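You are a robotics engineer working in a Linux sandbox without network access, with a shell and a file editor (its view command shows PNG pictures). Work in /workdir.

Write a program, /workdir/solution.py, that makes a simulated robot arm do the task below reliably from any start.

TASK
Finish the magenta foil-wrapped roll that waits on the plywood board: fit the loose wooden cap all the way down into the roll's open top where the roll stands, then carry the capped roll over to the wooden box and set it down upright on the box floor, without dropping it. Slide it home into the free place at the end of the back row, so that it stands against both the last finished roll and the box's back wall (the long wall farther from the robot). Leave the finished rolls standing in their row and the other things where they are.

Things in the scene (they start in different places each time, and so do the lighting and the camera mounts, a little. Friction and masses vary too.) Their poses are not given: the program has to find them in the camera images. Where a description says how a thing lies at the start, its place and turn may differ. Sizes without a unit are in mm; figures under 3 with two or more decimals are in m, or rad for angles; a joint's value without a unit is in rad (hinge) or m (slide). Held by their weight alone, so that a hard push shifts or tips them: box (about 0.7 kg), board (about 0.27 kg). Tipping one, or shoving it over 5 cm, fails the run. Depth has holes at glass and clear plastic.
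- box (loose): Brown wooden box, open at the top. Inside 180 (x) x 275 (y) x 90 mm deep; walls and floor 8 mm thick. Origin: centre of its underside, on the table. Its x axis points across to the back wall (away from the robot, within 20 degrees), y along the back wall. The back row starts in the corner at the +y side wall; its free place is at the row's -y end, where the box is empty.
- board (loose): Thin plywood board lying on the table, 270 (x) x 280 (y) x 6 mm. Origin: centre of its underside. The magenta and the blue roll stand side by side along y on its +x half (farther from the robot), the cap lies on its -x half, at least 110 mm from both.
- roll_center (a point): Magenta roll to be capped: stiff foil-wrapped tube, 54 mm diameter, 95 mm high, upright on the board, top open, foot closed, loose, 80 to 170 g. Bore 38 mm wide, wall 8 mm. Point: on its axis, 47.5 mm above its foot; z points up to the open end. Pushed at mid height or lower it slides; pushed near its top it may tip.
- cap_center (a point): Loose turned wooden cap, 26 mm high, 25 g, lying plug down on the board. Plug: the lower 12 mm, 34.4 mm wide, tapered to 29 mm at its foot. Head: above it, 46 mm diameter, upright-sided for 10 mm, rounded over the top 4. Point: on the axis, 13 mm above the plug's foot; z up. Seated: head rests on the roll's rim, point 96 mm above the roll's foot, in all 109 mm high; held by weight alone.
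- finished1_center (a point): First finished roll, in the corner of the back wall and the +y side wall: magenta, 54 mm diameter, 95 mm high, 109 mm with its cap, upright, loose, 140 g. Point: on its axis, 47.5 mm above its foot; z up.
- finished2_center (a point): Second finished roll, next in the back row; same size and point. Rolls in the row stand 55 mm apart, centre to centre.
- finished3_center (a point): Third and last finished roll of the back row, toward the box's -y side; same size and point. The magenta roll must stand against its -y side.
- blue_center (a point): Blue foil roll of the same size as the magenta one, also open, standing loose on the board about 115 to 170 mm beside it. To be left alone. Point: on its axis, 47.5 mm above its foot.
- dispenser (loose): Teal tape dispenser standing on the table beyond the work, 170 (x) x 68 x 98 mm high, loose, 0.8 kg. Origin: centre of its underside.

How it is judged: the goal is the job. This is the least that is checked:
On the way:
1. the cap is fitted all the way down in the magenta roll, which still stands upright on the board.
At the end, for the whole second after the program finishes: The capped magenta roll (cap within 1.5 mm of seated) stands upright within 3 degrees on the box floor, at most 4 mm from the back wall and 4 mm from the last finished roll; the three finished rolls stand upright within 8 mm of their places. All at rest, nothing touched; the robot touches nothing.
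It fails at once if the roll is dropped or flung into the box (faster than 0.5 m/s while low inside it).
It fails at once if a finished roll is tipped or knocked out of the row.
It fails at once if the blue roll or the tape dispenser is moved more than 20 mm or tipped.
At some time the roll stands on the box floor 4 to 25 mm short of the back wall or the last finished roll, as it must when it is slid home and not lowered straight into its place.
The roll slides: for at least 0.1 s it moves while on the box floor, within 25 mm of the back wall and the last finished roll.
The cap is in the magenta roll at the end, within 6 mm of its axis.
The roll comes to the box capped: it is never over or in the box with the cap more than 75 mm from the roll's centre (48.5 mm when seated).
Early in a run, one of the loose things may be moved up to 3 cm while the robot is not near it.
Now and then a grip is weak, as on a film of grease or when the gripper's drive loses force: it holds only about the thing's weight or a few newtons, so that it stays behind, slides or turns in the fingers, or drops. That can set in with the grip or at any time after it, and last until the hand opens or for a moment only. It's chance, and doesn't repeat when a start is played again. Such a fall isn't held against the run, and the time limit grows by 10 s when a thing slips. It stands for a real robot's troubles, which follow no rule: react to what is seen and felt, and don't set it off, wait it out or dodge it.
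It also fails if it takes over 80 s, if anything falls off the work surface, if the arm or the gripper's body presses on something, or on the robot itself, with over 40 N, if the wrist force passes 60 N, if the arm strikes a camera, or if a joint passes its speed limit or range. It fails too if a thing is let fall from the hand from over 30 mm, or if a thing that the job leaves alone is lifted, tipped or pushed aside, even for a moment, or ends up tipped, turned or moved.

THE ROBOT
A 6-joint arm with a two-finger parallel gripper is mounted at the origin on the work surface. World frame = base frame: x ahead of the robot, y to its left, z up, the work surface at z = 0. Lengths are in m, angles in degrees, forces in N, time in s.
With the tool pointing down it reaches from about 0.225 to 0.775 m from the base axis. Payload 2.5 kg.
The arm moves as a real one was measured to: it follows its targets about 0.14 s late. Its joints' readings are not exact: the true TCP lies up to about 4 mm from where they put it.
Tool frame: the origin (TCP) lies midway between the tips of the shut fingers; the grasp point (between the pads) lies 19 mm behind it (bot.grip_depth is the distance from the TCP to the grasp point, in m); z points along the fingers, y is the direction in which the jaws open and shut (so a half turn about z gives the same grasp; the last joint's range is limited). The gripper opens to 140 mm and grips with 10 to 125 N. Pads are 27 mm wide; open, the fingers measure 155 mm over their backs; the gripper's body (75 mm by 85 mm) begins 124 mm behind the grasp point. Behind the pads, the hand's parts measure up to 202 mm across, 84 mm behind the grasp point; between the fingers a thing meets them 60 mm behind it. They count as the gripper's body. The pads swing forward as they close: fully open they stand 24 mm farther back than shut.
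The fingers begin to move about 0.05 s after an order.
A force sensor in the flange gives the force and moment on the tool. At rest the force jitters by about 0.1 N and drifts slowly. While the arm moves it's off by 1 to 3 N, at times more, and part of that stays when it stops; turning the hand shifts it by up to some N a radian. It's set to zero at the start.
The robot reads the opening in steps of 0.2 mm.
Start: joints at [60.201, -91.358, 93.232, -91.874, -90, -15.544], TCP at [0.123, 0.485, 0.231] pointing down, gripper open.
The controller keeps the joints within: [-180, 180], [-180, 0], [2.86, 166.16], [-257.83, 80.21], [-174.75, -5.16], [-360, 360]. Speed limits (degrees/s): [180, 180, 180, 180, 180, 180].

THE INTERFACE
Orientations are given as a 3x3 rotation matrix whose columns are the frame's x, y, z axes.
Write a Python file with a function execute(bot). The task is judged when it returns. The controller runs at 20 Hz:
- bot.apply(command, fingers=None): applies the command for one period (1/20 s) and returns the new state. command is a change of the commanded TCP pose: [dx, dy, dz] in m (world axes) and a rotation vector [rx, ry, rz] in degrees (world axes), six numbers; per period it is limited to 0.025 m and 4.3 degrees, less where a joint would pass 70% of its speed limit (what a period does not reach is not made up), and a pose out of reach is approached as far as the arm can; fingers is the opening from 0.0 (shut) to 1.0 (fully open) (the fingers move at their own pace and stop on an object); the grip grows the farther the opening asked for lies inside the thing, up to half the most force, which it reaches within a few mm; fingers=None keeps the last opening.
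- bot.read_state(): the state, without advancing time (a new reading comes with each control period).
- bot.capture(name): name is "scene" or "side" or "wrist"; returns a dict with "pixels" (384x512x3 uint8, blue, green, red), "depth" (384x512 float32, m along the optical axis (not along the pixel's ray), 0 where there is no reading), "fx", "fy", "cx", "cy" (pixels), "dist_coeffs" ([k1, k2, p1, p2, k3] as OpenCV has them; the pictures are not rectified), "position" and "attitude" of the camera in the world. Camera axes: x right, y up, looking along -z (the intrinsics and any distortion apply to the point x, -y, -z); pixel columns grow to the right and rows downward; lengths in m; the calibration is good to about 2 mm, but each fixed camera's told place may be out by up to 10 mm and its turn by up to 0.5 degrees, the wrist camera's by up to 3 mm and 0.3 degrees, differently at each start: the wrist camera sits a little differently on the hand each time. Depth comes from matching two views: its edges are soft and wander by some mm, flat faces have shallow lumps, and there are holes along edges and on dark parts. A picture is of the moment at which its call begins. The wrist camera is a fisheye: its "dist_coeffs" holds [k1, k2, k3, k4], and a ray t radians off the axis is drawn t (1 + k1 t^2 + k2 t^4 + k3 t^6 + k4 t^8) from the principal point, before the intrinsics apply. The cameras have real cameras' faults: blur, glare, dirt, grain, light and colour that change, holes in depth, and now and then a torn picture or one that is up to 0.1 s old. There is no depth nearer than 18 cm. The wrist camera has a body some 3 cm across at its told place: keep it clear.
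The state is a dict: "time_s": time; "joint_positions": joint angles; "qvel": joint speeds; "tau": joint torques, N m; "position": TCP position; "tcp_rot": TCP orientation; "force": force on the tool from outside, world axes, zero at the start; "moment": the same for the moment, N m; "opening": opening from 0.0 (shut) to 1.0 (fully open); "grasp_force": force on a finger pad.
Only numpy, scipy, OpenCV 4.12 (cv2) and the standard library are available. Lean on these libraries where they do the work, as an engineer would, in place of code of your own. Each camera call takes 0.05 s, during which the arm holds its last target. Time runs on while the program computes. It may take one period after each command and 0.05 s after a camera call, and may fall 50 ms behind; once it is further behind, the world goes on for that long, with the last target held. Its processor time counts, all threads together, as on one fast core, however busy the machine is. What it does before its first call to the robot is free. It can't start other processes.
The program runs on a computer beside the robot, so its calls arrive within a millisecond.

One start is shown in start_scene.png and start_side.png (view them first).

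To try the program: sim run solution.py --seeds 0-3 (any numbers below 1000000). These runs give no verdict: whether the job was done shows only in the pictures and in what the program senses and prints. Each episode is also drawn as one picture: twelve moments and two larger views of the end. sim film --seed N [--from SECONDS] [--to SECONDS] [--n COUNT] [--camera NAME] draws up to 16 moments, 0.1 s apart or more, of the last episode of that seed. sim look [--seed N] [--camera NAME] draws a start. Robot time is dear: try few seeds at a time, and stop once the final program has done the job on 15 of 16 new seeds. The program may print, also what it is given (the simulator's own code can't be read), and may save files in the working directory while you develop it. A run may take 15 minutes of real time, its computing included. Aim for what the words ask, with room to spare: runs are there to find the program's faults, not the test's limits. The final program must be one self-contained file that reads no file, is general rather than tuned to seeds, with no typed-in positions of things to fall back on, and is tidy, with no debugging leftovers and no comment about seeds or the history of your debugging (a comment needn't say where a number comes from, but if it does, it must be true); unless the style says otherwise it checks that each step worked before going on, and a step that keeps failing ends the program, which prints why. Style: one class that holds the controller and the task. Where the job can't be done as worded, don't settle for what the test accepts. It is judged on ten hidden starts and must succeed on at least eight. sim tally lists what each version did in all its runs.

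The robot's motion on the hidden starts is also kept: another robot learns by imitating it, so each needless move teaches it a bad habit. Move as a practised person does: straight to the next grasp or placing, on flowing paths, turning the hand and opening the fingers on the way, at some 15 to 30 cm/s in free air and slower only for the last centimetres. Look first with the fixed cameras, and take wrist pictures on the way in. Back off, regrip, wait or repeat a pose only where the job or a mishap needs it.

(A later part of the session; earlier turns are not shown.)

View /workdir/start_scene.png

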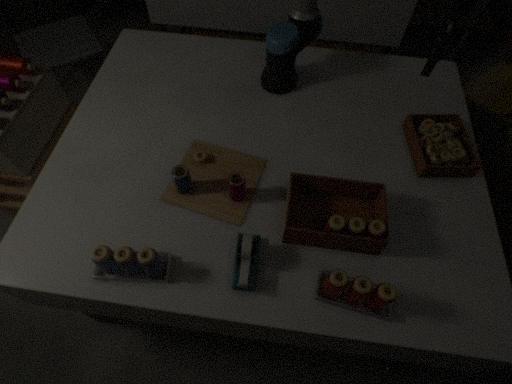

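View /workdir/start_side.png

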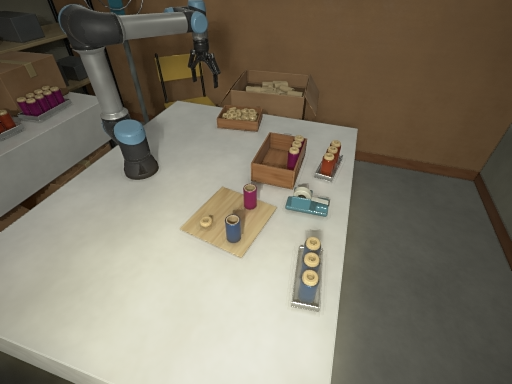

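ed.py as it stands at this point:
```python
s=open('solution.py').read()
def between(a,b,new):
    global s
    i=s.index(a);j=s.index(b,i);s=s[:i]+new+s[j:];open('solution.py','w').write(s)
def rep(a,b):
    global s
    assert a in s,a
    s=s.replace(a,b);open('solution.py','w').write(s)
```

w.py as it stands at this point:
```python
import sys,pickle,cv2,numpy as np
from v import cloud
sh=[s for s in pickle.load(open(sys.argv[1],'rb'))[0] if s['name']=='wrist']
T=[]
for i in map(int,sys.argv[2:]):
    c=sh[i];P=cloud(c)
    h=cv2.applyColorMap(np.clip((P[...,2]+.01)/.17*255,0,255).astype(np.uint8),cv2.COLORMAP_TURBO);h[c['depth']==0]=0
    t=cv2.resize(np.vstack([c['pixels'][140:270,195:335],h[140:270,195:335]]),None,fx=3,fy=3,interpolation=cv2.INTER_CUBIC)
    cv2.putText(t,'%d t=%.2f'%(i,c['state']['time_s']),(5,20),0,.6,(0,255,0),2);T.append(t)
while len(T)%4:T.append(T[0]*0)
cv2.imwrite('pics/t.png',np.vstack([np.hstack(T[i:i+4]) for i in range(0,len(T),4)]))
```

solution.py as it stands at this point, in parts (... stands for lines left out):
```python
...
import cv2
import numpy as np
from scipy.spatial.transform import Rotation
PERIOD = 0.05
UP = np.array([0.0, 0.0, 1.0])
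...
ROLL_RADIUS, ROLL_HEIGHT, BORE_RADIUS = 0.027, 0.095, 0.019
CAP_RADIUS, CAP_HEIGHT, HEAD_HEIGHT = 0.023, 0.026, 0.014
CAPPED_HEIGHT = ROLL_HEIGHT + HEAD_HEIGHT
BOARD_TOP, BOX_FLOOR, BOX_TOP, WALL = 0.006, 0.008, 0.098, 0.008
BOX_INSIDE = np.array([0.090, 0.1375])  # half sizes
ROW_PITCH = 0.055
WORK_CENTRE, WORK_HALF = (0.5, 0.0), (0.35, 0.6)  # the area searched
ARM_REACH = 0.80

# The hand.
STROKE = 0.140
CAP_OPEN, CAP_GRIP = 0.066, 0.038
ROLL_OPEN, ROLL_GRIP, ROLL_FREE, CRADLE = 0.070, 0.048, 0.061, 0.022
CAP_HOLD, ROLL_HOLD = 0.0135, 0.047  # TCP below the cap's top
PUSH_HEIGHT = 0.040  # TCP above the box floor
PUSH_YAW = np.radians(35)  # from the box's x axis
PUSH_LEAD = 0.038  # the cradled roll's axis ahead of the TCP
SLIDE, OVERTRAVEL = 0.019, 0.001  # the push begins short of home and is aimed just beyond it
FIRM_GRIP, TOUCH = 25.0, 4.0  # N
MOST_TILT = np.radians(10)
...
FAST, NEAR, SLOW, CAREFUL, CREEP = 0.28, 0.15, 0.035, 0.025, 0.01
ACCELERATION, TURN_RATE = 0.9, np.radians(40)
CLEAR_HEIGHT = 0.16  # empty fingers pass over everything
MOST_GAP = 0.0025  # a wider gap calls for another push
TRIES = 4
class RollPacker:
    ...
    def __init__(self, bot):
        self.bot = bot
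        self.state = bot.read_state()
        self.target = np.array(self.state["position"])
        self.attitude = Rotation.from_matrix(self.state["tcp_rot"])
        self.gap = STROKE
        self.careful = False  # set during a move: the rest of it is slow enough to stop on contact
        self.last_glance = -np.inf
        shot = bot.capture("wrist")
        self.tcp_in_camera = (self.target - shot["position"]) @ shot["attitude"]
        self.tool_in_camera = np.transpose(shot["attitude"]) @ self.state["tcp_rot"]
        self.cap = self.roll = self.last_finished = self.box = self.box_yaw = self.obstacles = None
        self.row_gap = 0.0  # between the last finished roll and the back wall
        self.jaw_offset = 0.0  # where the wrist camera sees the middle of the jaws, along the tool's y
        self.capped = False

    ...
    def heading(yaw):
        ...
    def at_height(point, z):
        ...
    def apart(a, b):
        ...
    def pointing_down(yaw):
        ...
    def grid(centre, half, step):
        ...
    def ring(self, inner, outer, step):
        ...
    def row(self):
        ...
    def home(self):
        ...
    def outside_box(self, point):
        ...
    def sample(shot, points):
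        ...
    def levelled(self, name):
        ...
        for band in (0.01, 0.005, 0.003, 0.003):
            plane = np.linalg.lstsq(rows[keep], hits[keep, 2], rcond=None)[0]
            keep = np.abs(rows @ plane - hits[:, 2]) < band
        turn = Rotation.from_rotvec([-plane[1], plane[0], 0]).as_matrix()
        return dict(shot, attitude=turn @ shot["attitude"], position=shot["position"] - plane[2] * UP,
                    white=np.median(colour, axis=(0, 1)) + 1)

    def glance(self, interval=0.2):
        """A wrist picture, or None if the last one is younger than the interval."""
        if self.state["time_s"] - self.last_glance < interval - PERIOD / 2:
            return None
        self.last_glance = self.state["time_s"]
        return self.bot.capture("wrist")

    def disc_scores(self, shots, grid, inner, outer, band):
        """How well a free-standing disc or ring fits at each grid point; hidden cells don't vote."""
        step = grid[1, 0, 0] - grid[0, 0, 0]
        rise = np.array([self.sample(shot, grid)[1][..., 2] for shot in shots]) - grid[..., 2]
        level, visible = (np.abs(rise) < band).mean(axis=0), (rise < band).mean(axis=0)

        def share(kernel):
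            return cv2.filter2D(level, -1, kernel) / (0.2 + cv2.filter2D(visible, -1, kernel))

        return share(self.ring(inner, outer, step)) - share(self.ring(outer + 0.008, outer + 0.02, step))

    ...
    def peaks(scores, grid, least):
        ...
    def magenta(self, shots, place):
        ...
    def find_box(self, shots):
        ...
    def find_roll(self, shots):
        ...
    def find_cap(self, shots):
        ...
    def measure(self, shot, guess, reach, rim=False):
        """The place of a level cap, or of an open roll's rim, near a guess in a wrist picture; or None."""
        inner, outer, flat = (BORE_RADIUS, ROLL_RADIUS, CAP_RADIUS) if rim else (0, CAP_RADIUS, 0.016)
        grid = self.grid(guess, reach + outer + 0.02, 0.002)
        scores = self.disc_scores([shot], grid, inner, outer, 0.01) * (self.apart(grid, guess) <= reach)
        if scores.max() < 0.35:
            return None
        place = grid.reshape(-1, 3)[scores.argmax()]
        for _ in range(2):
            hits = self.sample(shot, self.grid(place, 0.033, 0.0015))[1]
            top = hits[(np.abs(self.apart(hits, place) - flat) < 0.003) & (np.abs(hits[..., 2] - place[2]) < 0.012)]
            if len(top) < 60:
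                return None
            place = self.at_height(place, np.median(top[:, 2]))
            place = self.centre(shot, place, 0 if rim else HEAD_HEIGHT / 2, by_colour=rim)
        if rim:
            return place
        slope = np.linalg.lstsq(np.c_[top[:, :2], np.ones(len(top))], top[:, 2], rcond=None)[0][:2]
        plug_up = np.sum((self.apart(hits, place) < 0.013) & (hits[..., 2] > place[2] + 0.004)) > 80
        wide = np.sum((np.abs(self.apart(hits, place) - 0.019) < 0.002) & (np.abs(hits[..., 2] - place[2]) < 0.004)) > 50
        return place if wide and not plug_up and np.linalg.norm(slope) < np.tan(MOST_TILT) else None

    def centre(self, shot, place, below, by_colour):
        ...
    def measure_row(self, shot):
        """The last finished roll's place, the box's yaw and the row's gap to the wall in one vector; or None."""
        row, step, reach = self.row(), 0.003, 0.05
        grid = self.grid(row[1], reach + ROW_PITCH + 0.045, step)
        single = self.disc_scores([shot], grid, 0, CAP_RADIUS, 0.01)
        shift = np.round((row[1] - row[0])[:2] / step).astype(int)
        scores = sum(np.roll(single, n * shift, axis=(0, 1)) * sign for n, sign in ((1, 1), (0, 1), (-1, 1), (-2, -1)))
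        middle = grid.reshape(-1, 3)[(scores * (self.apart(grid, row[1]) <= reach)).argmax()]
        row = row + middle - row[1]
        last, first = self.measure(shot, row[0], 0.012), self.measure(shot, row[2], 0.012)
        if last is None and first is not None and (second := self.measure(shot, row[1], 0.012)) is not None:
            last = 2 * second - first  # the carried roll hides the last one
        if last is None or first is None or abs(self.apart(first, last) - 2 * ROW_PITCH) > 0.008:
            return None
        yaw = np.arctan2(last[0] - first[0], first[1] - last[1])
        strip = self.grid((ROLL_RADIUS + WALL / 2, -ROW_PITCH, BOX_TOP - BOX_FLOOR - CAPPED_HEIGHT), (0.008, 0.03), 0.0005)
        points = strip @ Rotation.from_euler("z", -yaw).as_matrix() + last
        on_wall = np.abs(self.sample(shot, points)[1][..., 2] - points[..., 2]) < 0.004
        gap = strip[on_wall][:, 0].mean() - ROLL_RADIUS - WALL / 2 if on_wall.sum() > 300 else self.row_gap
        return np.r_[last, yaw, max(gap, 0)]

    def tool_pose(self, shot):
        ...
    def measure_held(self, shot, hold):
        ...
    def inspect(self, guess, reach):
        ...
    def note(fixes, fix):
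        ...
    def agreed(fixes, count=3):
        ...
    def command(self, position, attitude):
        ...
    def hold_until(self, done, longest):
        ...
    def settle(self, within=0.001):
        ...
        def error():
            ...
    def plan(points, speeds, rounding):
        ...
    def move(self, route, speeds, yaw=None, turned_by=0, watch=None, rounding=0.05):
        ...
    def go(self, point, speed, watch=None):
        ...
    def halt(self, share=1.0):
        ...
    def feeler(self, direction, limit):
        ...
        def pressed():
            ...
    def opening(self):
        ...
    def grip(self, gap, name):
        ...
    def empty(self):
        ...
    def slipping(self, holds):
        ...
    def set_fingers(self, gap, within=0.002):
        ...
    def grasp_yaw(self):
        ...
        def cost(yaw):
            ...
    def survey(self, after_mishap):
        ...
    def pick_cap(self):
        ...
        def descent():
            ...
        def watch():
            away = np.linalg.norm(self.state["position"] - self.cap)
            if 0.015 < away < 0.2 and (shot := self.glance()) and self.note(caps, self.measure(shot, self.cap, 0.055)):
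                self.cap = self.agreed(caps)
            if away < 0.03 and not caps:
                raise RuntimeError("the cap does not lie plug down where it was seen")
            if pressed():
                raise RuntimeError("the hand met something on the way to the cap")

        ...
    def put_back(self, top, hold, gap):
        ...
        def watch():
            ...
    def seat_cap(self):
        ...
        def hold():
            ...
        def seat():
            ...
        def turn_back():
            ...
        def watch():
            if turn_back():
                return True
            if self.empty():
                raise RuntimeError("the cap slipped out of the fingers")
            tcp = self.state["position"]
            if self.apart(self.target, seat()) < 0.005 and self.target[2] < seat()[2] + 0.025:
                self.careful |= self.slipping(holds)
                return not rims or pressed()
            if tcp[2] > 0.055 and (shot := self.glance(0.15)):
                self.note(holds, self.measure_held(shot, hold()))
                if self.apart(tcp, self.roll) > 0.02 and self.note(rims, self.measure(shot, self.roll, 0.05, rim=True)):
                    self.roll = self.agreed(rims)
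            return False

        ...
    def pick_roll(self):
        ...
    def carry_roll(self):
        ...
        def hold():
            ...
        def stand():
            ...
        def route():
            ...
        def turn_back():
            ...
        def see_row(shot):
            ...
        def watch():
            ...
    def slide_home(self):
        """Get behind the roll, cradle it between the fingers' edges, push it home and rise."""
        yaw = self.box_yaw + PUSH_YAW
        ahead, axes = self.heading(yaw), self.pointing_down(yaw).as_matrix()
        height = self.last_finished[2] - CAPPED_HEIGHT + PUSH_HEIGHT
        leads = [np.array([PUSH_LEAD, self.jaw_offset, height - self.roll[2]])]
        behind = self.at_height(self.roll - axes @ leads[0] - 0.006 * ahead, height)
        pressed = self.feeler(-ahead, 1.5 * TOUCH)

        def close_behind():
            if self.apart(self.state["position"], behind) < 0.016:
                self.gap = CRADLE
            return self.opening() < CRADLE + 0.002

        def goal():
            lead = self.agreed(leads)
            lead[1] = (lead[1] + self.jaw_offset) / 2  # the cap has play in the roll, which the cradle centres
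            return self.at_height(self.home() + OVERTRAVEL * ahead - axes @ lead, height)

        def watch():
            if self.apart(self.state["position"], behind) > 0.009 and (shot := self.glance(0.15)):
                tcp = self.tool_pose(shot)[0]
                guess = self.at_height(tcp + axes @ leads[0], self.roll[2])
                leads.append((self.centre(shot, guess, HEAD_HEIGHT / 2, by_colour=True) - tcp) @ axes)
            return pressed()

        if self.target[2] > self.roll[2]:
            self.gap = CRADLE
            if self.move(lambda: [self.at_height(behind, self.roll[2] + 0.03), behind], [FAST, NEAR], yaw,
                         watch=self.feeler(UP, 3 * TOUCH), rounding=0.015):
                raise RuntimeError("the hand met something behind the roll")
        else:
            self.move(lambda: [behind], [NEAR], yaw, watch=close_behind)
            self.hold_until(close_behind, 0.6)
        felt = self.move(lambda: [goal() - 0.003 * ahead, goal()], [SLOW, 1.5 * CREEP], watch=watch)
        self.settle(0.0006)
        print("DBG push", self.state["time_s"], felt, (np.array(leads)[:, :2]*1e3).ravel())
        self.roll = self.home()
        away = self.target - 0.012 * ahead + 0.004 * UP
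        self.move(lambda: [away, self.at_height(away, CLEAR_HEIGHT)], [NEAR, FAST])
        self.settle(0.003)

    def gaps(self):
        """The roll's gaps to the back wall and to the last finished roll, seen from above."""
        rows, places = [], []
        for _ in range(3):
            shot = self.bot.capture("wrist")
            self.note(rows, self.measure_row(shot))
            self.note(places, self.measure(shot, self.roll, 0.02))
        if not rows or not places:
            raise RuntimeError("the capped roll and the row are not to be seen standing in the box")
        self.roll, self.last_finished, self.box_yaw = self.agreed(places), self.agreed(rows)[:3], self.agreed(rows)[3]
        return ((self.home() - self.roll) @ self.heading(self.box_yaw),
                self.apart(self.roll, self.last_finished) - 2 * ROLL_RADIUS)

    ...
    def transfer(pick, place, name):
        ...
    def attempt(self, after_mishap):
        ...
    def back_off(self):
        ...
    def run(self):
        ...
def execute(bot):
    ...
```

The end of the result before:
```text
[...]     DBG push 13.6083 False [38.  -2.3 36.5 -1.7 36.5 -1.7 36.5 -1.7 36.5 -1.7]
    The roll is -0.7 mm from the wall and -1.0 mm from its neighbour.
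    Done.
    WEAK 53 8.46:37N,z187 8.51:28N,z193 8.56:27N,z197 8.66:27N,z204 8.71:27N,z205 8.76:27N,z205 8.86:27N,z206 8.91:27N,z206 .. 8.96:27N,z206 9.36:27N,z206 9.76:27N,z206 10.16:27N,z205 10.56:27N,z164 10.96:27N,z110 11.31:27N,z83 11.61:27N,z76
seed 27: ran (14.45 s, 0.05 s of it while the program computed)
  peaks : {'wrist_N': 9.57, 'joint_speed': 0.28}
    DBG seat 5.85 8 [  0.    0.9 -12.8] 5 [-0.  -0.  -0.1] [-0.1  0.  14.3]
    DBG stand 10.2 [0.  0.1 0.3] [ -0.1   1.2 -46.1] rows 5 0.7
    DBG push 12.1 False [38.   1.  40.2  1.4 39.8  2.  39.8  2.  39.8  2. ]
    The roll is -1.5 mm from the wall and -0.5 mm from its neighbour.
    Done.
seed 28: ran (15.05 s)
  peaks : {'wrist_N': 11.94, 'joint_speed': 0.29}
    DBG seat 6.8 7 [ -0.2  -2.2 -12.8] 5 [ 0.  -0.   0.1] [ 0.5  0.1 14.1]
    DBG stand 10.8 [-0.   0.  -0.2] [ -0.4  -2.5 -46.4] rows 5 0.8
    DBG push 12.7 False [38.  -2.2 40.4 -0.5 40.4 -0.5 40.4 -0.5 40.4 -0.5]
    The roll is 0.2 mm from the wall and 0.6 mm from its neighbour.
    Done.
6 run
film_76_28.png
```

```bash
cd /workdir; python3 - <<'E'
from ed import *
rep("0.0135, 0.047","0.0125, 0.047")
rep("self.measure(shot, self.roll, 0.05, rim=True)","self.measure(shot, self.roll, SEARCH, rim=True)")
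rep("self.measure(shot, self.cap, 0.055)","self.measure(shot, self.cap, SEARCH)")
rep("row, step, reach = self.row(), 0.003, 0.05","row, step = self.row(), 0.003")
rep("reach + ROW_PITCH","SEARCH + ROW_PITCH");rep("row[1]) <= reach","row[1]) <= SEARCH")
rep("ARM_REACH = 0.80\n","ARM_REACH = 0.80\nSEARCH = 0.055  # how far a thing may be from where the fixed cameras saw it\n")
rep("        scores = sum(np.roll","        # Three caps in a line, and none beyond the corner.\n        scores = sum(np.roll")
rep('''        return ((self.home() - self.roll) @''','''        if abs(self.roll[2] - self.last_finished[2]) > 0.002:
            raise RuntimeError("the roll's cap is not level with those of the row")
        return ((self.home() - self.roll) @''')
rep('''        strip = self.grid((ROLL_RADIUS + WALL / 2, -ROW_PITCH, BOX_TOP - BOX_FLOOR - CAPPED_HEIGHT), (0.008, 0.03), 0.0005)
''','''        wall = (ROLL_RADIUS + WALL / 2, -ROW_PITCH, BOX_TOP - BOX_FLOOR - CAPPED_HEIGHT)
        strip = self.grid(wall, (0.008, 0.03), 0.0005)
''')
rep(".mean() - ROLL_RADIUS - WALL / 2 if",".mean() - wall[0] if")
between("        plug_up = ","        return place if wide",'''        radius, rise = self.apart(hits, place), hits[..., 2] - place[2]
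        plug_up = np.sum((radius < 0.013) & (rise > 0.004)) > 80
        wide = np.sum((np.abs(radius - 0.019) < 0.002) & (np.abs(rise) < 0.004)) > 50
''')
E
cp solution.py dbg_solution.py; sed -i '/DBG/d' solution.py; sed -i 's/felt = self.move(lambda: \[goal/self.move(lambda: [goal/' solution.py; sed -n '300,$p' solution.py; python3 - <<'E'
import pickle,numpy as np
sh,st=pickle.load(open('/workdir/data/s28.pkl','rb'))
t=np.array([s['time_s'] for s in st]);p=np.array([s['position'] for s in st]);v=np.linalg.norm(np.diff(p,axis=0),axis=1)/np.diff(t)
print(np.round(np.interp(np.arange(0,t[-1],.1),t[1:],v)*100).astype(int))
E
```

```text
        """The place of a cap near a guess, from up to three wrist pictures; or None."""
        for _ in range(3):
            place = self.measure(self.bot.capture("wrist"), guess, reach)
            if place is not None:
                return place
        return None

    @staticmethod
    def note(fixes, fix):
        if fix is not None:
            fixes.append(fix)
        return fix is not None

    @staticmethod
    def agreed(fixes, count=3):
        """The median of the latest fixes, which outvotes a torn picture."""
        return np.median(fixes[-count:], axis=0)

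    # Motion

    def command(self, position, attitude):
        """One period toward a pose, kept within the controller's limits so that it drops nothing."""
        turn = (attitude * self.attitude.inv()).as_rotvec(degrees=True)
        step = position - self.target
        step /= max(1.0, np.linalg.norm(step) / 0.0249)
        base_turn = np.degrees(np.cross(self.target, step)[2] / self.apart(self.target, 0) ** 2)
        turn[2] = np.clip(turn[2], base_turn - 5.5, base_turn + 5.5)
        turn /= max(1.0, np.linalg.norm(turn) / 4.2)
        self.state = self.bot.apply(np.r_[step, turn], self.gap / STROKE)
        self.target = self.target + step
        self.attitude = Rotation.from_rotvec(turn, degrees=True) * self.attitude

    def hold_until(self, done, longest):
        for _ in range(round(longest / PERIOD)):
            if done():
                break
            self.command(self.target, self.attitude)
        return done()

    def settle(self, within=0.001):
        """Let the arm catch up. If it comes to rest elsewhere, that is where its true target lies."""
        def error():
            return np.linalg.norm(self.state["position"] - self.target)

        if not self.hold_until(lambda: error() < within, 0.4) and error() > 0.002:
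            self.target = np.array(self.state["position"])
            self.attitude = Rotation.from_matrix(self.state["tcp_rot"])

    @staticmethod
    def plan(points, speeds, rounding):
        """Round a polyline's corners and time it. Returns times, with the speed and the points' weights at each."""
        unit = np.eye(len(points))
        lengths = np.linalg.norm(np.diff(points, axis=0), axis=1) + 1e-6
        u = np.linspace(0, 1, 31)[1:, None]
        weights, limits = [unit[:1]], [0.0]
        for i, length in enumerate(lengths):
            corner, last = unit[i + 1], i + 1 == len(lengths)
            entry = corner if last else corner + (unit[i] - corner) * min(rounding / length, 0.48)
            weights.append((1 - u) * weights[-1][-1] + u * entry)
            limits.extend(np.full(len(u), speeds[i]))
            if not last:
                leave = corner + (unit[i + 2] - corner) * min(rounding / lengths[i + 1], 0.48)
                weights.append((1 - u) ** 2 * entry + 2 * u * (1 - u) * corner + u ** 2 * leave)
                limits.extend(np.linspace(speeds[i], speeds[i + 1], len(u)))
        weights, speed = np.vstack(weights), np.r_[limits[:-1], 0.0]
        steps = np.diff(weights @ points, axis=0)
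        ds = np.linalg.norm(steps, axis=1) + 1e-9
        bend = np.linalg.norm(np.diff(steps / ds[:, None], axis=0), axis=1) / (ds[1:] + ds[:-1]) * 2
        speed[1:-1] = np.minimum(speed[1:-1], np.sqrt(ACCELERATION / (bend + 1e-9)))
        for i in range(len(ds)):
            speed[i + 1] = min(speed[i + 1], np.sqrt(speed[i] ** 2 + 2 * ACCELERATION * ds[i]))
        for i in reversed(range(len(ds))):
            speed[i] = min(speed[i], np.sqrt(speed[i + 1] ** 2 + 2 * ACCELERATION * ds[i]))
        return np.r_[0, np.cumsum(2 * ds / (speed[1:] + speed[:-1]))], speed, weights

    def move(self, route, speeds, yaw=None, turned_by=0, watch=None, rounding=0.05):
        """Run one flowing path through the waypoints route(), which may shift on the way.

        The hand has turned to yaw at the waypoint of index turned_by. watch() is called
        every period; if it returns True, the move ends there and returns True.
        """
        points = np.array([self.target, *route()])
        times, pace, weights = self.plan(points, speeds, rounding)
        start = self.attitude
        turn = np.zeros(3) if yaw is None else (self.pointing_down(yaw) * start.inv()).as_rotvec()
        path_time = times[weights[:, turned_by + 1].argmax()]
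        turn_time = max(path_time, np.linalg.norm(turn) / TURN_RATE)
        times = times + (turn_time - path_time) * np.minimum(times / path_time, 1)
        clock, behind, self.careful = 0.0, 0.0, False
        while clock < times[-1] or np.linalg.norm(route()[-1] - self.target) > 0.0004:
            # A picture costs a period; making it up in the next two keeps the pace even.
            behind = min(behind + self.bot.read_state()["time_s"] - self.state["time_s"], PERIOD)
            made_up = min(behind, PERIOD / 2)
            behind -= made_up
            clock += PERIOD / max(1.0, np.interp(clock, times, pace) / CAREFUL) if self.careful else PERIOD + made_up
            points[1:] += np.clip(0.45 * (route() - points[1:]), -0.005, 0.005)
            position = np.array([np.interp(clock, times, axis) for axis in (weights @ points).T])
            share = np.sin(min(clock / turn_time, 1) * np.pi / 2) ** 2
            self.command(position, Rotation.from_rotvec(share * turn) * start)
            if watch and watch():
                return True
        return False

    def go(self, point, speed, watch=None):
        return self.move(lambda: [point], [speed], watch=watch)

    def halt(self, share=1.0):
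        """Take back a share of the motion that the lagging arm has not yet made."""
        self.command(self.target + share * (self.state["position"] - self.target), self.attitude)

    def feeler(self, direction, limit):
        """A test for a force along a direction, over what was felt in the last half second."""
        felt = []

        def pressed():
            felt.append(self.state["force"] @ direction)
            if felt[-1] - np.median(felt[-10:]) < limit:
                return False
            self.halt()
            return True

        return pressed

    def opening(self):
        return self.state["opening"] * STROKE

    def grip(self, gap, name):
        """Close on a thing; if the grip feels weak, take it once more."""
        start = self.gap
        for again in (False, True):
            if again:
                self.set_fingers(start)
            self.gap = gap
            firm = self.hold_until(lambda: self.state["grasp_force"] > FIRM_GRIP, 0.4)
            if not gap + 0.001 < self.opening() < gap + 0.01:
                raise RuntimeError(f"the fingers did not close on the {name}")
            if firm:
                return

    def empty(self):
        return self.opening() < self.gap + 0.001

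    def slipping(self, holds):
        """Whether the grip feels weak or the thing was seen to slide in it."""
        return self.state["grasp_force"] < FIRM_GRIP or holds[-1][2] - holds[0][2] > 0.005

    def set_fingers(self, gap, within=0.002):
        self.gap = gap
        self.hold_until(lambda: abs(self.opening() - gap) < within, 1.0)

    # The job

    def grasp_yaw(self):
        """A yaw that leaves the hand room, faces the camera toward the roll and needs little turning later."""
        others = self.obstacles[self.apart(self.obstacles, self.roll) > 0.038]
        rooms = [(others - self.roll, (0.025, 0.06))]
        if not self.capped and self.apart(self.cap, self.roll) > ROLL_RADIUS:
            rooms.append((self.obstacles - self.cap, (0.03, 0.09)))

        def cost(yaw):
            total = 0.3 * abs(yaw - self.box_yaw - PUSH_YAW)
            if len(rooms) > 1:
                toward = np.arctan2(self.roll[1] - self.cap[1], self.roll[0] - self.cap[0])
                total += max(np.arccos(np.cos(yaw - toward)) - np.radians(45), 0)
            for points, half in rooms:
                local = Rotation.from_euler("z", -yaw).apply(points)[:, :2]
                total += 5 * np.maximum(np.min(half - np.abs(local), axis=1), 0).sum()
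            return total

        return min(np.radians(np.arange(-70, 125, 5)), key=cost)

    def survey(self, after_mishap):
        """Find the things. After a mishap, also look down on the roll to see what became of its cap."""
        shots = [self.levelled("scene"), self.levelled("side")]
        self.find_box(shots)
        if self.capped:
            place = self.inspect(self.at_height(self.target, BOARD_TOP + CAPPED_HEIGHT - 0.002), 0.03)
            if place is not None and self.apart(self.row(), place).min() > 0.035:
                self.roll = place
                return
        self.find_roll(shots)
        if not self.capped and self.find_cap(shots):
            return
        if after_mishap:
            self.go(self.at_height(self.roll - self.attitude.apply([0.03, 0, 0]), self.target[2]), FAST)
            self.settle(0.005)
            for top in (CAPPED_HEIGHT + 0.003, CAPPED_HEIGHT + 0.018):
                cap = self.inspect(self.at_height(self.roll, top), 0.03)
                if cap is not None:
                    self.cap, self.capped = cap, cap[2] < BOX_FLOOR + CAPPED_HEIGHT + 0.005
                    self.roll = cap if self.capped else self.roll
                    return
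        self.capped = False
        if not self.find_cap(shots):
            raise RuntimeError("no cap is to be seen lying plug down")

    def pick_cap(self):
        """Swing over the cap, unless the hand is already there, and grip its head."""
        start = self.target
        over = self.apart(start, self.cap) < 0.008 and start[2] < CLEAR_HEIGHT
        caps, pressed = [self.cap] if over else [], self.feeler(UP, 3 * TOUCH)

        def descent():
            return [self.at_height(self.cap, min(self.cap[2] + 0.01, start[2])), self.cap - CAP_HOLD * UP]

        def watch():
            away = np.linalg.norm(self.state["position"] - self.cap)
            if 0.015 < away < 0.2 and (shot := self.glance()) and self.note(caps, self.measure(shot, self.cap, SEARCH)):
                self.cap = self.agreed(caps)
            if away < 0.03 and not caps:
                raise RuntimeError("the cap does not lie plug down where it was seen")
            if pressed():
                raise RuntimeError("the hand met something on the way to the cap")

        self.gap = CAP_OPEN
        if over:
            self.move(descent, [NEAR, 2 * SLOW], watch=watch)
        else:
            self.move(lambda: [self.at_height(self.cap, CLEAR_HEIGHT), *descent()], [FAST, NEAR, 2 * SLOW],
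                      self.grasp_yaw(), watch=watch, rounding=0.06)
        self.settle(0.002)
        self.grip(CAP_GRIP, "cap")

    def put_back(self, top, hold, gap):
        """Return the held thing to where its top was and let go. Returns its place."""
        self.halt(0.3)  # more would make the fast arm swing back
        self.settle(0.003)
        holds, pressed = [hold], self.feeler(UP, TOUCH)
        seen = self.note(holds, self.measure_held(self.bot.capture("wrist"), hold))
        start, place = self.target, top - self.attitude.apply(holds[-1])

        def watch():
            self.careful = self.apart(self.target, place) < 0.005 and (not seen or self.target[2] < place[2] + 0.02)
            return self.empty() or self.careful and pressed()

        if not self.empty():
            self.move(lambda: [self.at_height(place, start[2]), place - 0.001 * UP], [FAST, NEAR],
                      watch=watch, rounding=0.01)
            self.settle()
        self.set_fingers(gap)
        found = self.inspect(top, 0.025)
        if found is None:
            raise RuntimeError("what slipped does not stand where it was taken")
        return found

    def seat_cap(self):
        """Lower the cap into the roll and let go. False if it slipped on lifting and is to be taken anew."""
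        origin = self.target
        holds, rims = [self.attitude.inv().apply(self.cap - origin)], []
        lift = self.at_height(origin, self.roll[2] + 0.04)
        pressed = self.feeler(UP, TOUCH)
        if self.apart(origin, self.roll) < ROLL_RADIUS:
            self.go(lift, NEAR)
            lift = lift - self.attitude.apply([0.06, 0, 0])  # uncovers the rim for the camera

        def hold():
            return self.at_height(self.agreed(holds), holds[-1][2])

        def seat():
            return self.roll + HEAD_HEIGHT * UP - self.attitude.apply(hold())

        def turn_back():
            return self.slipping(holds) and self.apart(self.target, origin) < 0.03

        def watch():
            if turn_back():
                return True
            if self.empty():
                raise RuntimeError("the cap slipped out of the fingers")
            tcp = self.state["position"]
            if self.apart(self.target, seat()) < 0.005 and self.target[2] < seat()[2] + 0.025:
                self.careful |= self.slipping(holds)
                return not rims or pressed()
            if tcp[2] > 0.055 and (shot := self.glance(0.15)):
                self.note(holds, self.measure_held(shot, hold()))
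                if self.apart(tcp, self.roll) > 0.02 and self.note(rims, self.measure(shot, self.roll, SEARCH, rim=True)):
                    self.roll = self.agreed(rims)
            return False

        self.move(lambda: [lift, self.at_height(seat(), lift[2]), *(seat() + np.outer([0.015, 0.001, -0.001], UP))],
                  [FAST, FAST, NEAR, SLOW, CREEP], watch=watch, rounding=0.04)
        if turn_back():
            self.cap = self.put_back(self.cap, hold(), CAP_OPEN)
            return False
        if not rims:
            self.go(self.at_height(self.target, lift[2]), NEAR)
            self.put_back(self.cap, hold(), CAP_OPEN)
            raise RuntimeError("the roll's open top is not where it was seen")
        self.settle()
        self.jaw_offset = self.agreed(holds, 5)[1]
        self.set_fingers(ROLL_OPEN, 0.012)
        cap = self.inspect(self.roll + HEAD_HEIGHT * UP, 0.012)
        if cap is None or abs(cap[2] - self.roll[2] - HEAD_HEIGHT) > 0.002:
            raise RuntimeError("the cap is not seated")
        self.roll, self.capped = cap, True
        return True

    def pick_roll(self):
        """Slide the open fingers down past the cap and grip the roll itself."""
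        yaw, route = None, []
        if self.apart(self.target, self.roll) > 0.008:
            yaw, route = self.grasp_yaw(), [self.roll + 0.03 * UP]
        attitude = self.attitude if yaw is None else self.pointing_down(yaw)
        route.append(self.roll + attitude.apply([0, -self.jaw_offset, ROLL_HOLD]))
        self.gap = ROLL_OPEN
        if self.move(lambda: route, [NEAR] * len(route), yaw, watch=self.feeler(UP, 3 * TOUCH), rounding=0.015):
            raise RuntimeError("the hand met something on the way to the roll")
        self.settle(0.002)
        self.grip(ROLL_GRIP, "roll")

    def carry_roll(self):
        """Set the roll down just short of home. False if it slipped on lifting and is to be taken anew."""
        origin, yaw = self.target, self.box_yaw + PUSH_YAW
        holds, rows = [np.array([0, self.jaw_offset, -ROLL_HOLD])], []
        pressed = self.feeler(UP, TOUCH)

        def hold():
            return self.at_height(self.agreed(holds), holds[-1][2])

        def stand():
            return self.home() - SLIDE * self.heading(yaw) - self.pointing_down(yaw).apply(hold())

        def route():
            height = CAPPED_HEIGHT + max(origin[2] + 0.025, stand()[2] + 0.012)
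            return [self.at_height(origin, height), self.at_height(stand(), height),
                    *(stand() + np.outer([0.012, 0.003, -0.004], UP))]

        def turn_back():
            return self.slipping(holds) and self.apart(self.target, origin) < min(0.06, self.apart(self.target, stand()))

        def see_row(shot):
            if self.note(rows, self.measure_row(shot)):
                self.last_finished, (self.box_yaw, self.row_gap) = np.split(self.agreed(rows), [3])
            return bool(rows)

        def watch():
            near = self.apart(self.state["position"], stand()) < 0.1
            landing = self.apart(self.target, stand()) < 0.005
            left = self.state["position"][2] - stand()[2]
            if turn_back():
                return True
            if landing and left < CAPPED_HEIGHT + 0.015 and not rows:
                return not any(see_row(self.bot.capture("wrist")) for _ in range(6))
            if self.empty():
                raise RuntimeError("the roll slipped out of the fingers")
            self.careful |= landing and left < 0.055 and self.slipping(holds)
            if self.careful or landing and left < 0.03:
                return pressed()
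            if shot := self.glance(0.2 if near or self.state["grasp_force"] < 2 * FIRM_GRIP else 0.3):
                self.note(holds, self.measure_held(shot, hold()))
                if near:
                    see_row(shot)
            return False

        self.move(route, [FAST, FAST, NEAR, SLOW, CREEP], yaw, turned_by=1, watch=watch)
        if turn_back():
            self.roll = self.put_back(self.roll, hold(), ROLL_OPEN)
            return False
        if not rows:
            self.go(route()[1], NEAR)
            self.put_back(self.roll, hold(), ROLL_OPEN)
            raise RuntimeError("the finished rolls are not where they were seen")
        self.set_fingers(ROLL_FREE, 0.004)
        place = self.inspect(self.at_height(self.target + self.attitude.apply(hold()), self.last_finished[2]), 0.012)
        if place is None or abs(place[2] - self.last_finished[2]) > 0.004:
            raise RuntimeError("the roll does not stand on the box floor")
        self.roll = place
        return True

    def slide_home(self):
        """Get behind the roll, cradle it between the fingers' edges, push it home and rise."""
        yaw = self.box_yaw + PUSH_YAW
        ahead, axes = self.heading(yaw), self.pointing_down(yaw).as_matrix()
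        height = self.last_finished[2] - CAPPED_HEIGHT + PUSH_HEIGHT
        leads = [np.array([PUSH_LEAD, self.jaw_offset, height - self.roll[2]])]
        behind = self.at_height(self.roll - axes @ leads[0] - 0.006 * ahead, height)
        pressed = self.feeler(-ahead, 1.5 * TOUCH)

        def close_behind():
            if self.apart(self.state["position"], behind) < 0.016:
                self.gap = CRADLE
            return self.opening() < CRADLE + 0.002

        def goal():
            lead = self.agreed(leads)
            lead[1] = (lead[1] + self.jaw_offset) / 2  # the cap has play in the roll, which the cradle centres
            return self.at_height(self.home() + OVERTRAVEL * ahead - axes @ lead, height)

        def watch():
            if self.apart(self.state["position"], behind) > 0.009 and (shot := self.glance(0.15)):
                tcp = self.tool_pose(shot)[0]
                guess = self.at_height(tcp + axes @ leads[0], self.roll[2])
                leads.append((self.centre(shot, guess, HEAD_HEIGHT / 2, by_colour=True) - tcp) @ axes)
            return pressed()

        if self.target[2] > self.roll[2]:
            self.gap = CRADLE
            if self.move(lambda: [self.at_height(behind, self.roll[2] + 0.03), behind], [FAST, NEAR], yaw,
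                         watch=self.feeler(UP, 3 * TOUCH), rounding=0.015):
                raise RuntimeError("the hand met something behind the roll")
        else:
            self.move(lambda: [behind], [NEAR], yaw, watch=close_behind)
            self.hold_until(close_behind, 0.6)
        self.move(lambda: [goal() - 0.003 * ahead, goal()], [SLOW, 1.5 * CREEP], watch=watch)
        self.settle(0.0006)
        self.roll = self.home()
        away = self.target - 0.012 * ahead + 0.004 * UP
        self.move(lambda: [away, self.at_height(away, CLEAR_HEIGHT)], [NEAR, FAST])
        self.settle(0.003)

    def gaps(self):
        """The roll's gaps to the back wall and to the last finished roll, seen from above."""
        rows, places = [], []
        for _ in range(3):
            shot = self.bot.capture("wrist")
            self.note(rows, self.measure_row(shot))
            self.note(places, self.measure(shot, self.roll, 0.02))
        if not rows or not places:
            raise RuntimeError("the capped roll and the row are not to be seen standing in the box")
        self.roll, self.last_finished, self.box_yaw = self.agreed(places), self.agreed(rows)[:3], self.agreed(rows)[3]
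        if abs(self.roll[2] - self.last_finished[2]) > 0.002:
            raise RuntimeError("the roll's cap is not level with those of the row")
        return ((self.home() - self.roll) @ self.heading(self.box_yaw),
                self.apart(self.roll, self.last_finished) - 2 * ROLL_RADIUS)

    @staticmethod
    def transfer(pick, place, name):
        for _ in range(TRIES):
            pick()
            if place():
                return
            print(f"The grip on the {name} gave way on lifting; gripping it anew.")
        raise RuntimeError(f"the {name} keeps slipping")

    def attempt(self, after_mishap):
        """Do what is left of the job."""
        self.survey(after_mishap)
        if not self.capped:
            self.transfer(self.pick_cap, self.seat_cap, "cap")
        if self.outside_box(self.roll) > 0 or max(self.gaps()) > SLIDE + 0.004:
            self.transfer(self.pick_roll, self.carry_roll, "roll")
        for _ in range(TRIES):
            self.slide_home()
            wall, neighbour = self.gaps()
            print(f"The roll is {wall * 1e3:.1f} mm from the wall and {neighbour * 1e3:.1f} mm from its neighbour.")
            if max(wall, neighbour) < MOST_GAP:
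                return
        raise RuntimeError("the roll does not slide home")

    def back_off(self):
        """Let go and rise clear of everything."""
        if self.state["grasp_force"] > 0.5:
            self.set_fingers(self.opening() + 0.01)
        self.go(self.at_height(self.target, max(self.target[2], CLEAR_HEIGHT + 0.02)), FAST)
        self.settle()

    def run(self):
        for count in range(TRIES):
            try:
                self.attempt(after_mishap=count > 0)
            except RuntimeError as mishap:
                print(f"At {self.state['time_s']:.1f} s: {mishap}.")
                self.back_off()
            else:
                print("Done.")
                return
        print(f"Giving up after {TRIES} failed attempts.")


def execute(bot):
    cv2.setNumThreads(1)
    RollPacker(bot).run()
[ 4  4  4  9 12 20 26 27 28 28 28 28 28 28 28 28 28 28 28 28 28 28 28 28
 28 28 28 28 28 26 23 31 24 25 17 19 13 16 11 13  9 11  7  8  4  1  1  1
  5 13 22 24 19 21 16 18 25 26 22 19 10 10  6  4  3  2  1  0  0  0  5 12
 11  5  1  1  0  3 15 20 20 31 23 14 25 25 22 33 29 22 33 29 22 27 19 22
 14 17 12 15 10 12  7  7  4  3  2  1  0  0  0  5 12 14 11  5  1  0  2  3
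  3  3  2  3  2  2  2  1  0  4  7 14 22 26 22 14]
```

```bash
cd /workdir; python3 - <<'E'
from ed import *
rep("        self.last_glance = -np.inf\n","        self.last_glance, self.glance_due = -np.inf, False\n")
between("    def glance","    def disc_scores",'''    def glance(self, interval=0.2):
        """A wrist picture once per interval, else None. Each is announced to move() a period ahead."""
        if not self.glance_due:
            self.glance_due = self.state["time_s"] - self.last_glance > interval - 1.5 * PERIOD
            return None
        self.last_glance, self.glance_due = self.state["time_s"], False
        return self.bot.capture("wrist")

''')
rep("making it up in the next two keeps the pace even.","making up half before and half after keeps the pace even.")
rep("made_up = min(behind, PERIOD / 2)","made_up = min(behind + self.glance_due * PERIOD / 2, PERIOD / 2)")
rep("        clock, behind, self.careful = 0.0, 0.0, False\n","        clock = behind = 0.0\n        self.careful = self.glance_due = False\n")
rep("kept within the controller's limits so that it drops nothing.","kept within the controller's limits so that self.target stays true.")
E
sim run solution.py --seeds 100-107 | grep -v printed | sed 's/(forces.*limit)//'
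```

```text
seed 100: ran (15.06 s, 0.06 s of it while the program computed)
  peaks : {'wrist_N': 12.62, 'joint_speed': 0.4}
    The roll is 0.2 mm from the wall and 0.2 mm from its neighbour.
    Done.
seed 101: ran (14.27 s, 0.07 s of it while the program computed)
  peaks : {'wrist_N': 13.37, 'joint_speed': 0.28}
    The roll is -1.1 mm from the wall and 0.0 mm from its neighbour.
    Done.
seed 102: ran (15.41 s, 0.06 s of it while the program computed)
  peaks : {'wrist_N': 12.15, 'joint_speed': 0.34}
    The roll is -0.6 mm from the wall and -0.8 mm from its neighbour.
    Done.
seed 103: ran (16.72 s, 0.07 s of it while the program computed)
  peaks : {'wrist_N': 12.35, 'joint_speed': 0.48}
    The grip on the roll gave way on lifting; gripping it anew.
    The roll is -0.8 mm from the wall and 0.3 mm from its neighbour.
    Done.
seed 104: ran (14.8 s)
  peaks : {'wrist_N': 13.96, 'joint_speed': 0.32}
    The roll is -0.9 mm from the wall and -0.2 mm from its neighbour.
    Done.
seed 105: ran (15.55 s, 0.05 s of it while the program computed)
  peaks : {'wrist_N': 9.88, 'joint_speed': 0.29}
    The roll is -1.6 mm from the wall and 0.1 mm from its neighbour.
    Done.
seed 106: ran (14.55 s, 0.05 s of it while the program computed)
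  peaks : {'wrist_N': 13.78, 'joint_speed': 0.27}
    The roll is -0.4 mm from the wall and -0.6 mm from its neighbour.
    Done.
seed 107: ran (15.2 s, 0.05 s of it while the program computed)
  peaks : {'wrist_N': 17.26, 'joint_speed': 0.32}
    The roll is -0.9 mm from the wall and -0.6 mm from its neighbour.
    Done.
seed 100 drawn, picture: /workdir/pics/film_84_100.png
seed 101 drawn, picture: /workdir/pics/film_84_101.png
seed 102 drawn, picture: /workdir/pics/film_84_102.png
seed 103 drawn, picture: /workdir/pics/film_84_103.png
seed 104 drawn, picture: /workdir/pics/film_84_104.png
seed 105 drawn, picture: /workdir/pics/film_84_105.png
seed 106 drawn, picture: /workdir/pics/film_84_106.png
seed 107 drawn, picture: /workdir/pics/film_84_107.png
8 run
```

```bash
cd /workdir; sim run solution.py --seeds 108-115 | grep -v -e printed -e drawn | sed 's/(forces.*limit)//'; python3 - <<'E'
import cv2,numpy as np,glob
T=[cv2.resize(cv2.imread(glob.glob(f'pics/film_*_{n}.png')[0])[790:970,190:390],None,fx=2,fy=2,interpolation=cv2.INTER_CUBIC) for n in range(100,116)]
cv2.imwrite('pics/t.png',np.vstack([np.hstack(T[i:i+4]) for i in range(0,16,4)]))
E
sim film --seed 105 --from 10.4 --to 13.8 --n 12 --camera wrist | tee o.txt; cp $(grep -o '/workdir.*png' o.txt) pics/t2.png
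```

View /workdir/pics/t.png

View /workdir/pics/t2.png

```text
seed 108: ran (14.56 s, 0.06 s of it while the program computed)
  peaks : {'wrist_N': 11.0, 'joint_speed': 0.28}
    The roll is -1.0 mm from the wall and 1.2 mm from its neighbour.
    Done.
seed 109: ran (14.21 s, 0.06 s of it while the program computed)
  peaks : {'wrist_N': 9.95, 'joint_speed': 0.32}
    The roll is -0.7 mm from the wall and 0.7 mm from its neighbour.
    Done.
seed 110: ran (18.31 s, 0.06 s of it while the program computed)
  peaks : {'wrist_N': 14.94, 'joint_speed': 0.27}
    The grip on the roll gave way on lifting; gripping it anew.
    The roll is 0.0 mm from the wall and 0.7 mm from its neighbour.
    Done.
seed 111: ran (15.02 s, 0.07 s of it while the program computed)
  peaks : {'wrist_N': 12.15, 'joint_speed': 0.3}
    The roll is -0.0 mm from the wall and 0.0 mm from its neighbour.
    Done.
seed 112: ran (15.5 s, 0.05 s of it while the program computed)
  peaks : {'wrist_N': 9.26, 'joint_speed': 0.27}
    The roll is -0.5 mm from the wall and -0.2 mm from its neighbour.
    Done.
seed 113: ran (15.45 s)
  peaks : {'wrist_N': 17.31, 'joint_speed': 0.3}
    The roll is 0.4 mm from the wall and 0.7 mm from its neighbour.
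    Done.
seed 114: ran (15.45 s, 0.05 s of it while the program computed)
  peaks : {'wrist_N': 17.09, 'joint_speed': 0.46}
    The roll is -0.8 mm from the wall and -0.6 mm from its neighbour.
    Done.
seed 115: ran (14.1 s)
  peaks : {'wrist_N': 12.42, 'joint_speed': 0.27}
    The roll is -1.3 mm from the wall and -0.6 mm from its neighbour.
    Done.
8 run
picture: /workdir/pics/part_1_105.png
```

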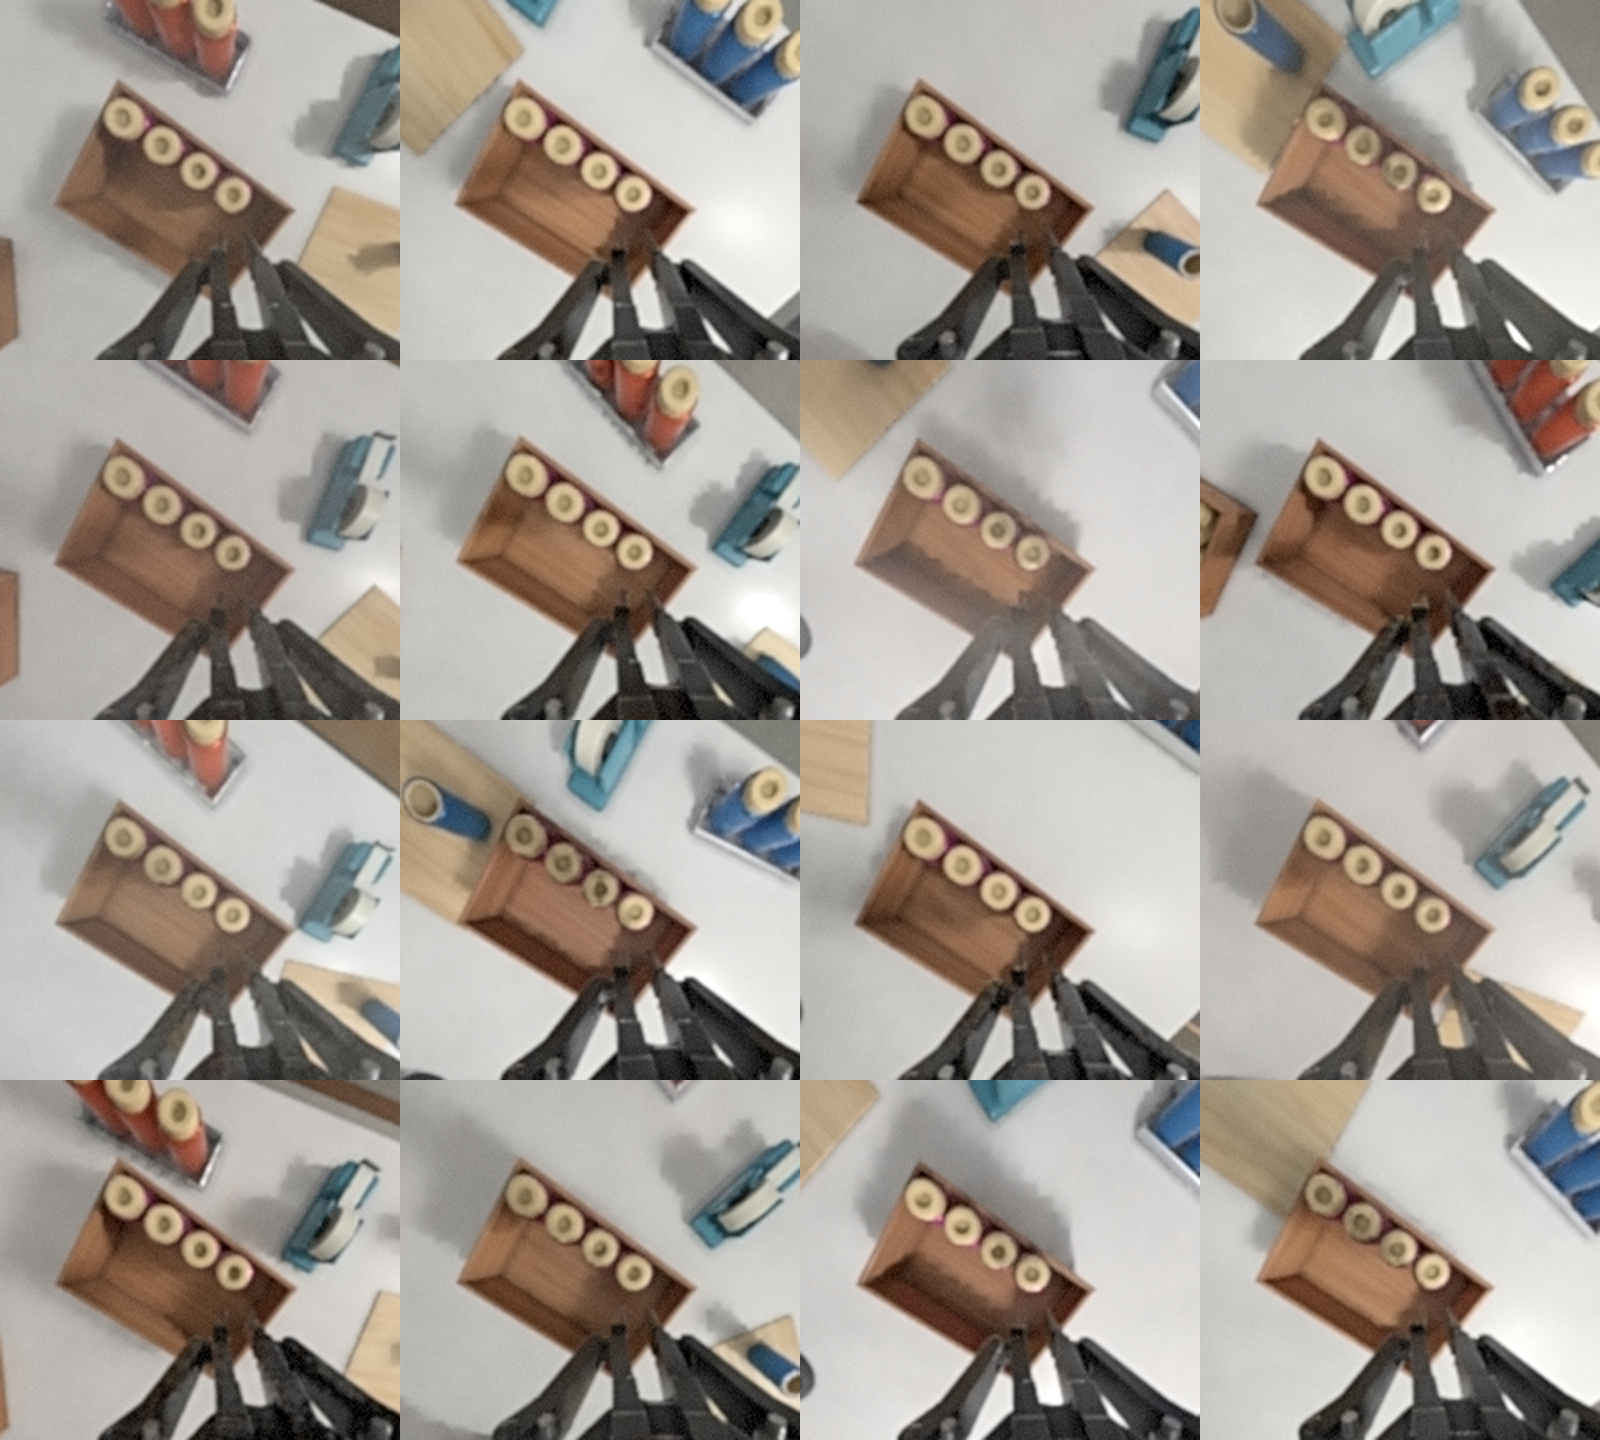

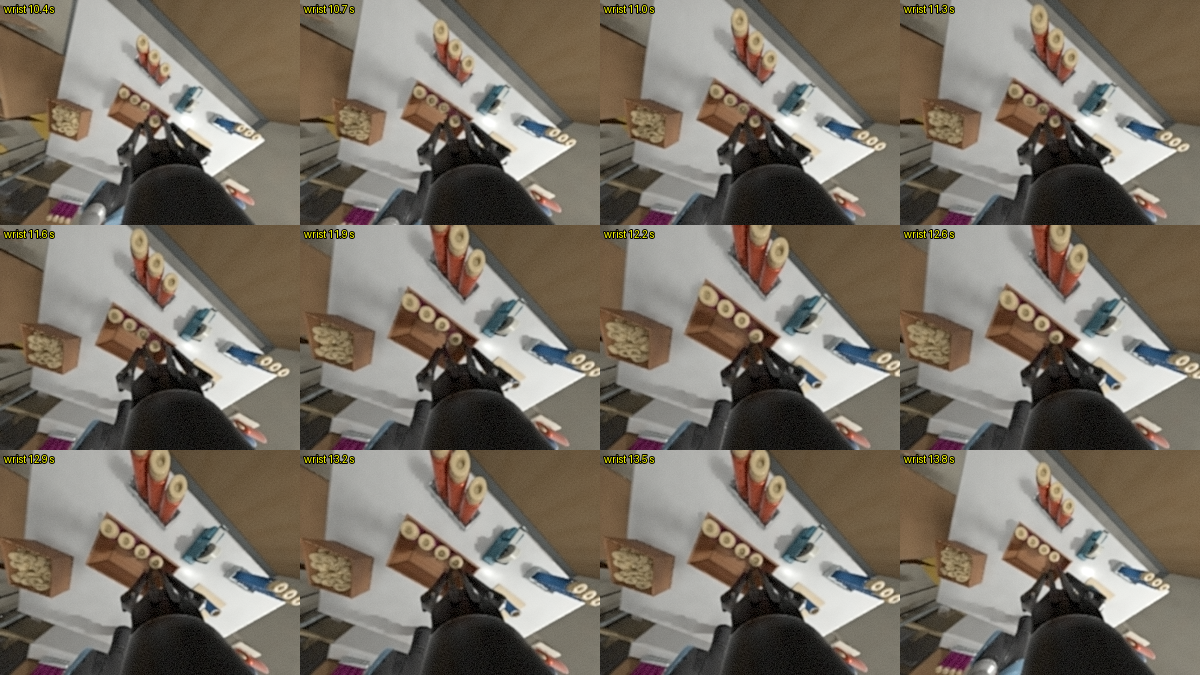

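```bash
cd /workdir; grep -n -i -E "DBG|seed|pickle|open\(" solution.py; sim tally; rm -rf data __pycache__
```

```text
versions 1-1: 6 runs
version 2, probe.py: 2 runs, on seeds 0-1; peak wrist force 9 N, highest fall 0 mm, largest shift of a thing to be left alone 0 mm
version 3, probe.py: 16 runs, on seeds 6-21; peak wrist force 0 N, highest fall 0 mm, largest shift of a thing to be left alone 0 mm
version 4, dev.py: 3 runs, on seeds 0-2; peak wrist force 37 N, highest fall 2 mm, largest shift of a thing to be left alone 1 mm
version 5, dev.py: 8 runs, on seeds 0-7; peak wrist force 15 N, highest fall 2 mm, largest shift of a thing to be left alone 2 mm
version 6, dev.py: 6 runs, on seeds 1,3,8-11; peak wrist force 14 N, highest fall 2 mm, largest shift of a thing to be left alone 3 mm
version 7, dev.py: 8 runs, on seeds 0-7; peak wrist force 64 N, highest fall 153 mm, largest shift of a thing to be left alone 2 mm
version 8, dev.py: 4 runs, on seeds 0,2-3,5; peak wrist force 61 N, highest fall 22 mm, largest shift of a thing to be left alone 1 mm
version 9, dev.py: 12 runs, on seeds 12-23; peak wrist force 16 N, highest fall 2 mm, largest shift of a thing to be left alone 1 mm
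version 10, dev.py: 3 runs, on seeds 0,3,5; peak wrist force 60 N, highest fall 22 mm, largest shift of a thing to be left alone 1 mm
version 11, dev.py: 2 runs, on seeds 0,3; peak wrist force 13 N, highest fall 3 mm, largest shift of a thing to be left alone 1 mm
version 12, dev.py: 6 runs, on seeds 13,24-28; peak wrist force 21 N, highest fall 2 mm, largest shift of a thing to be left alone 2 mm
version 13, solution.py as it stands: 16 runs, on seeds 100-115; peak wrist force 17 N, highest fall 2 mm, largest shift of a thing to be left alone 2 mm
```

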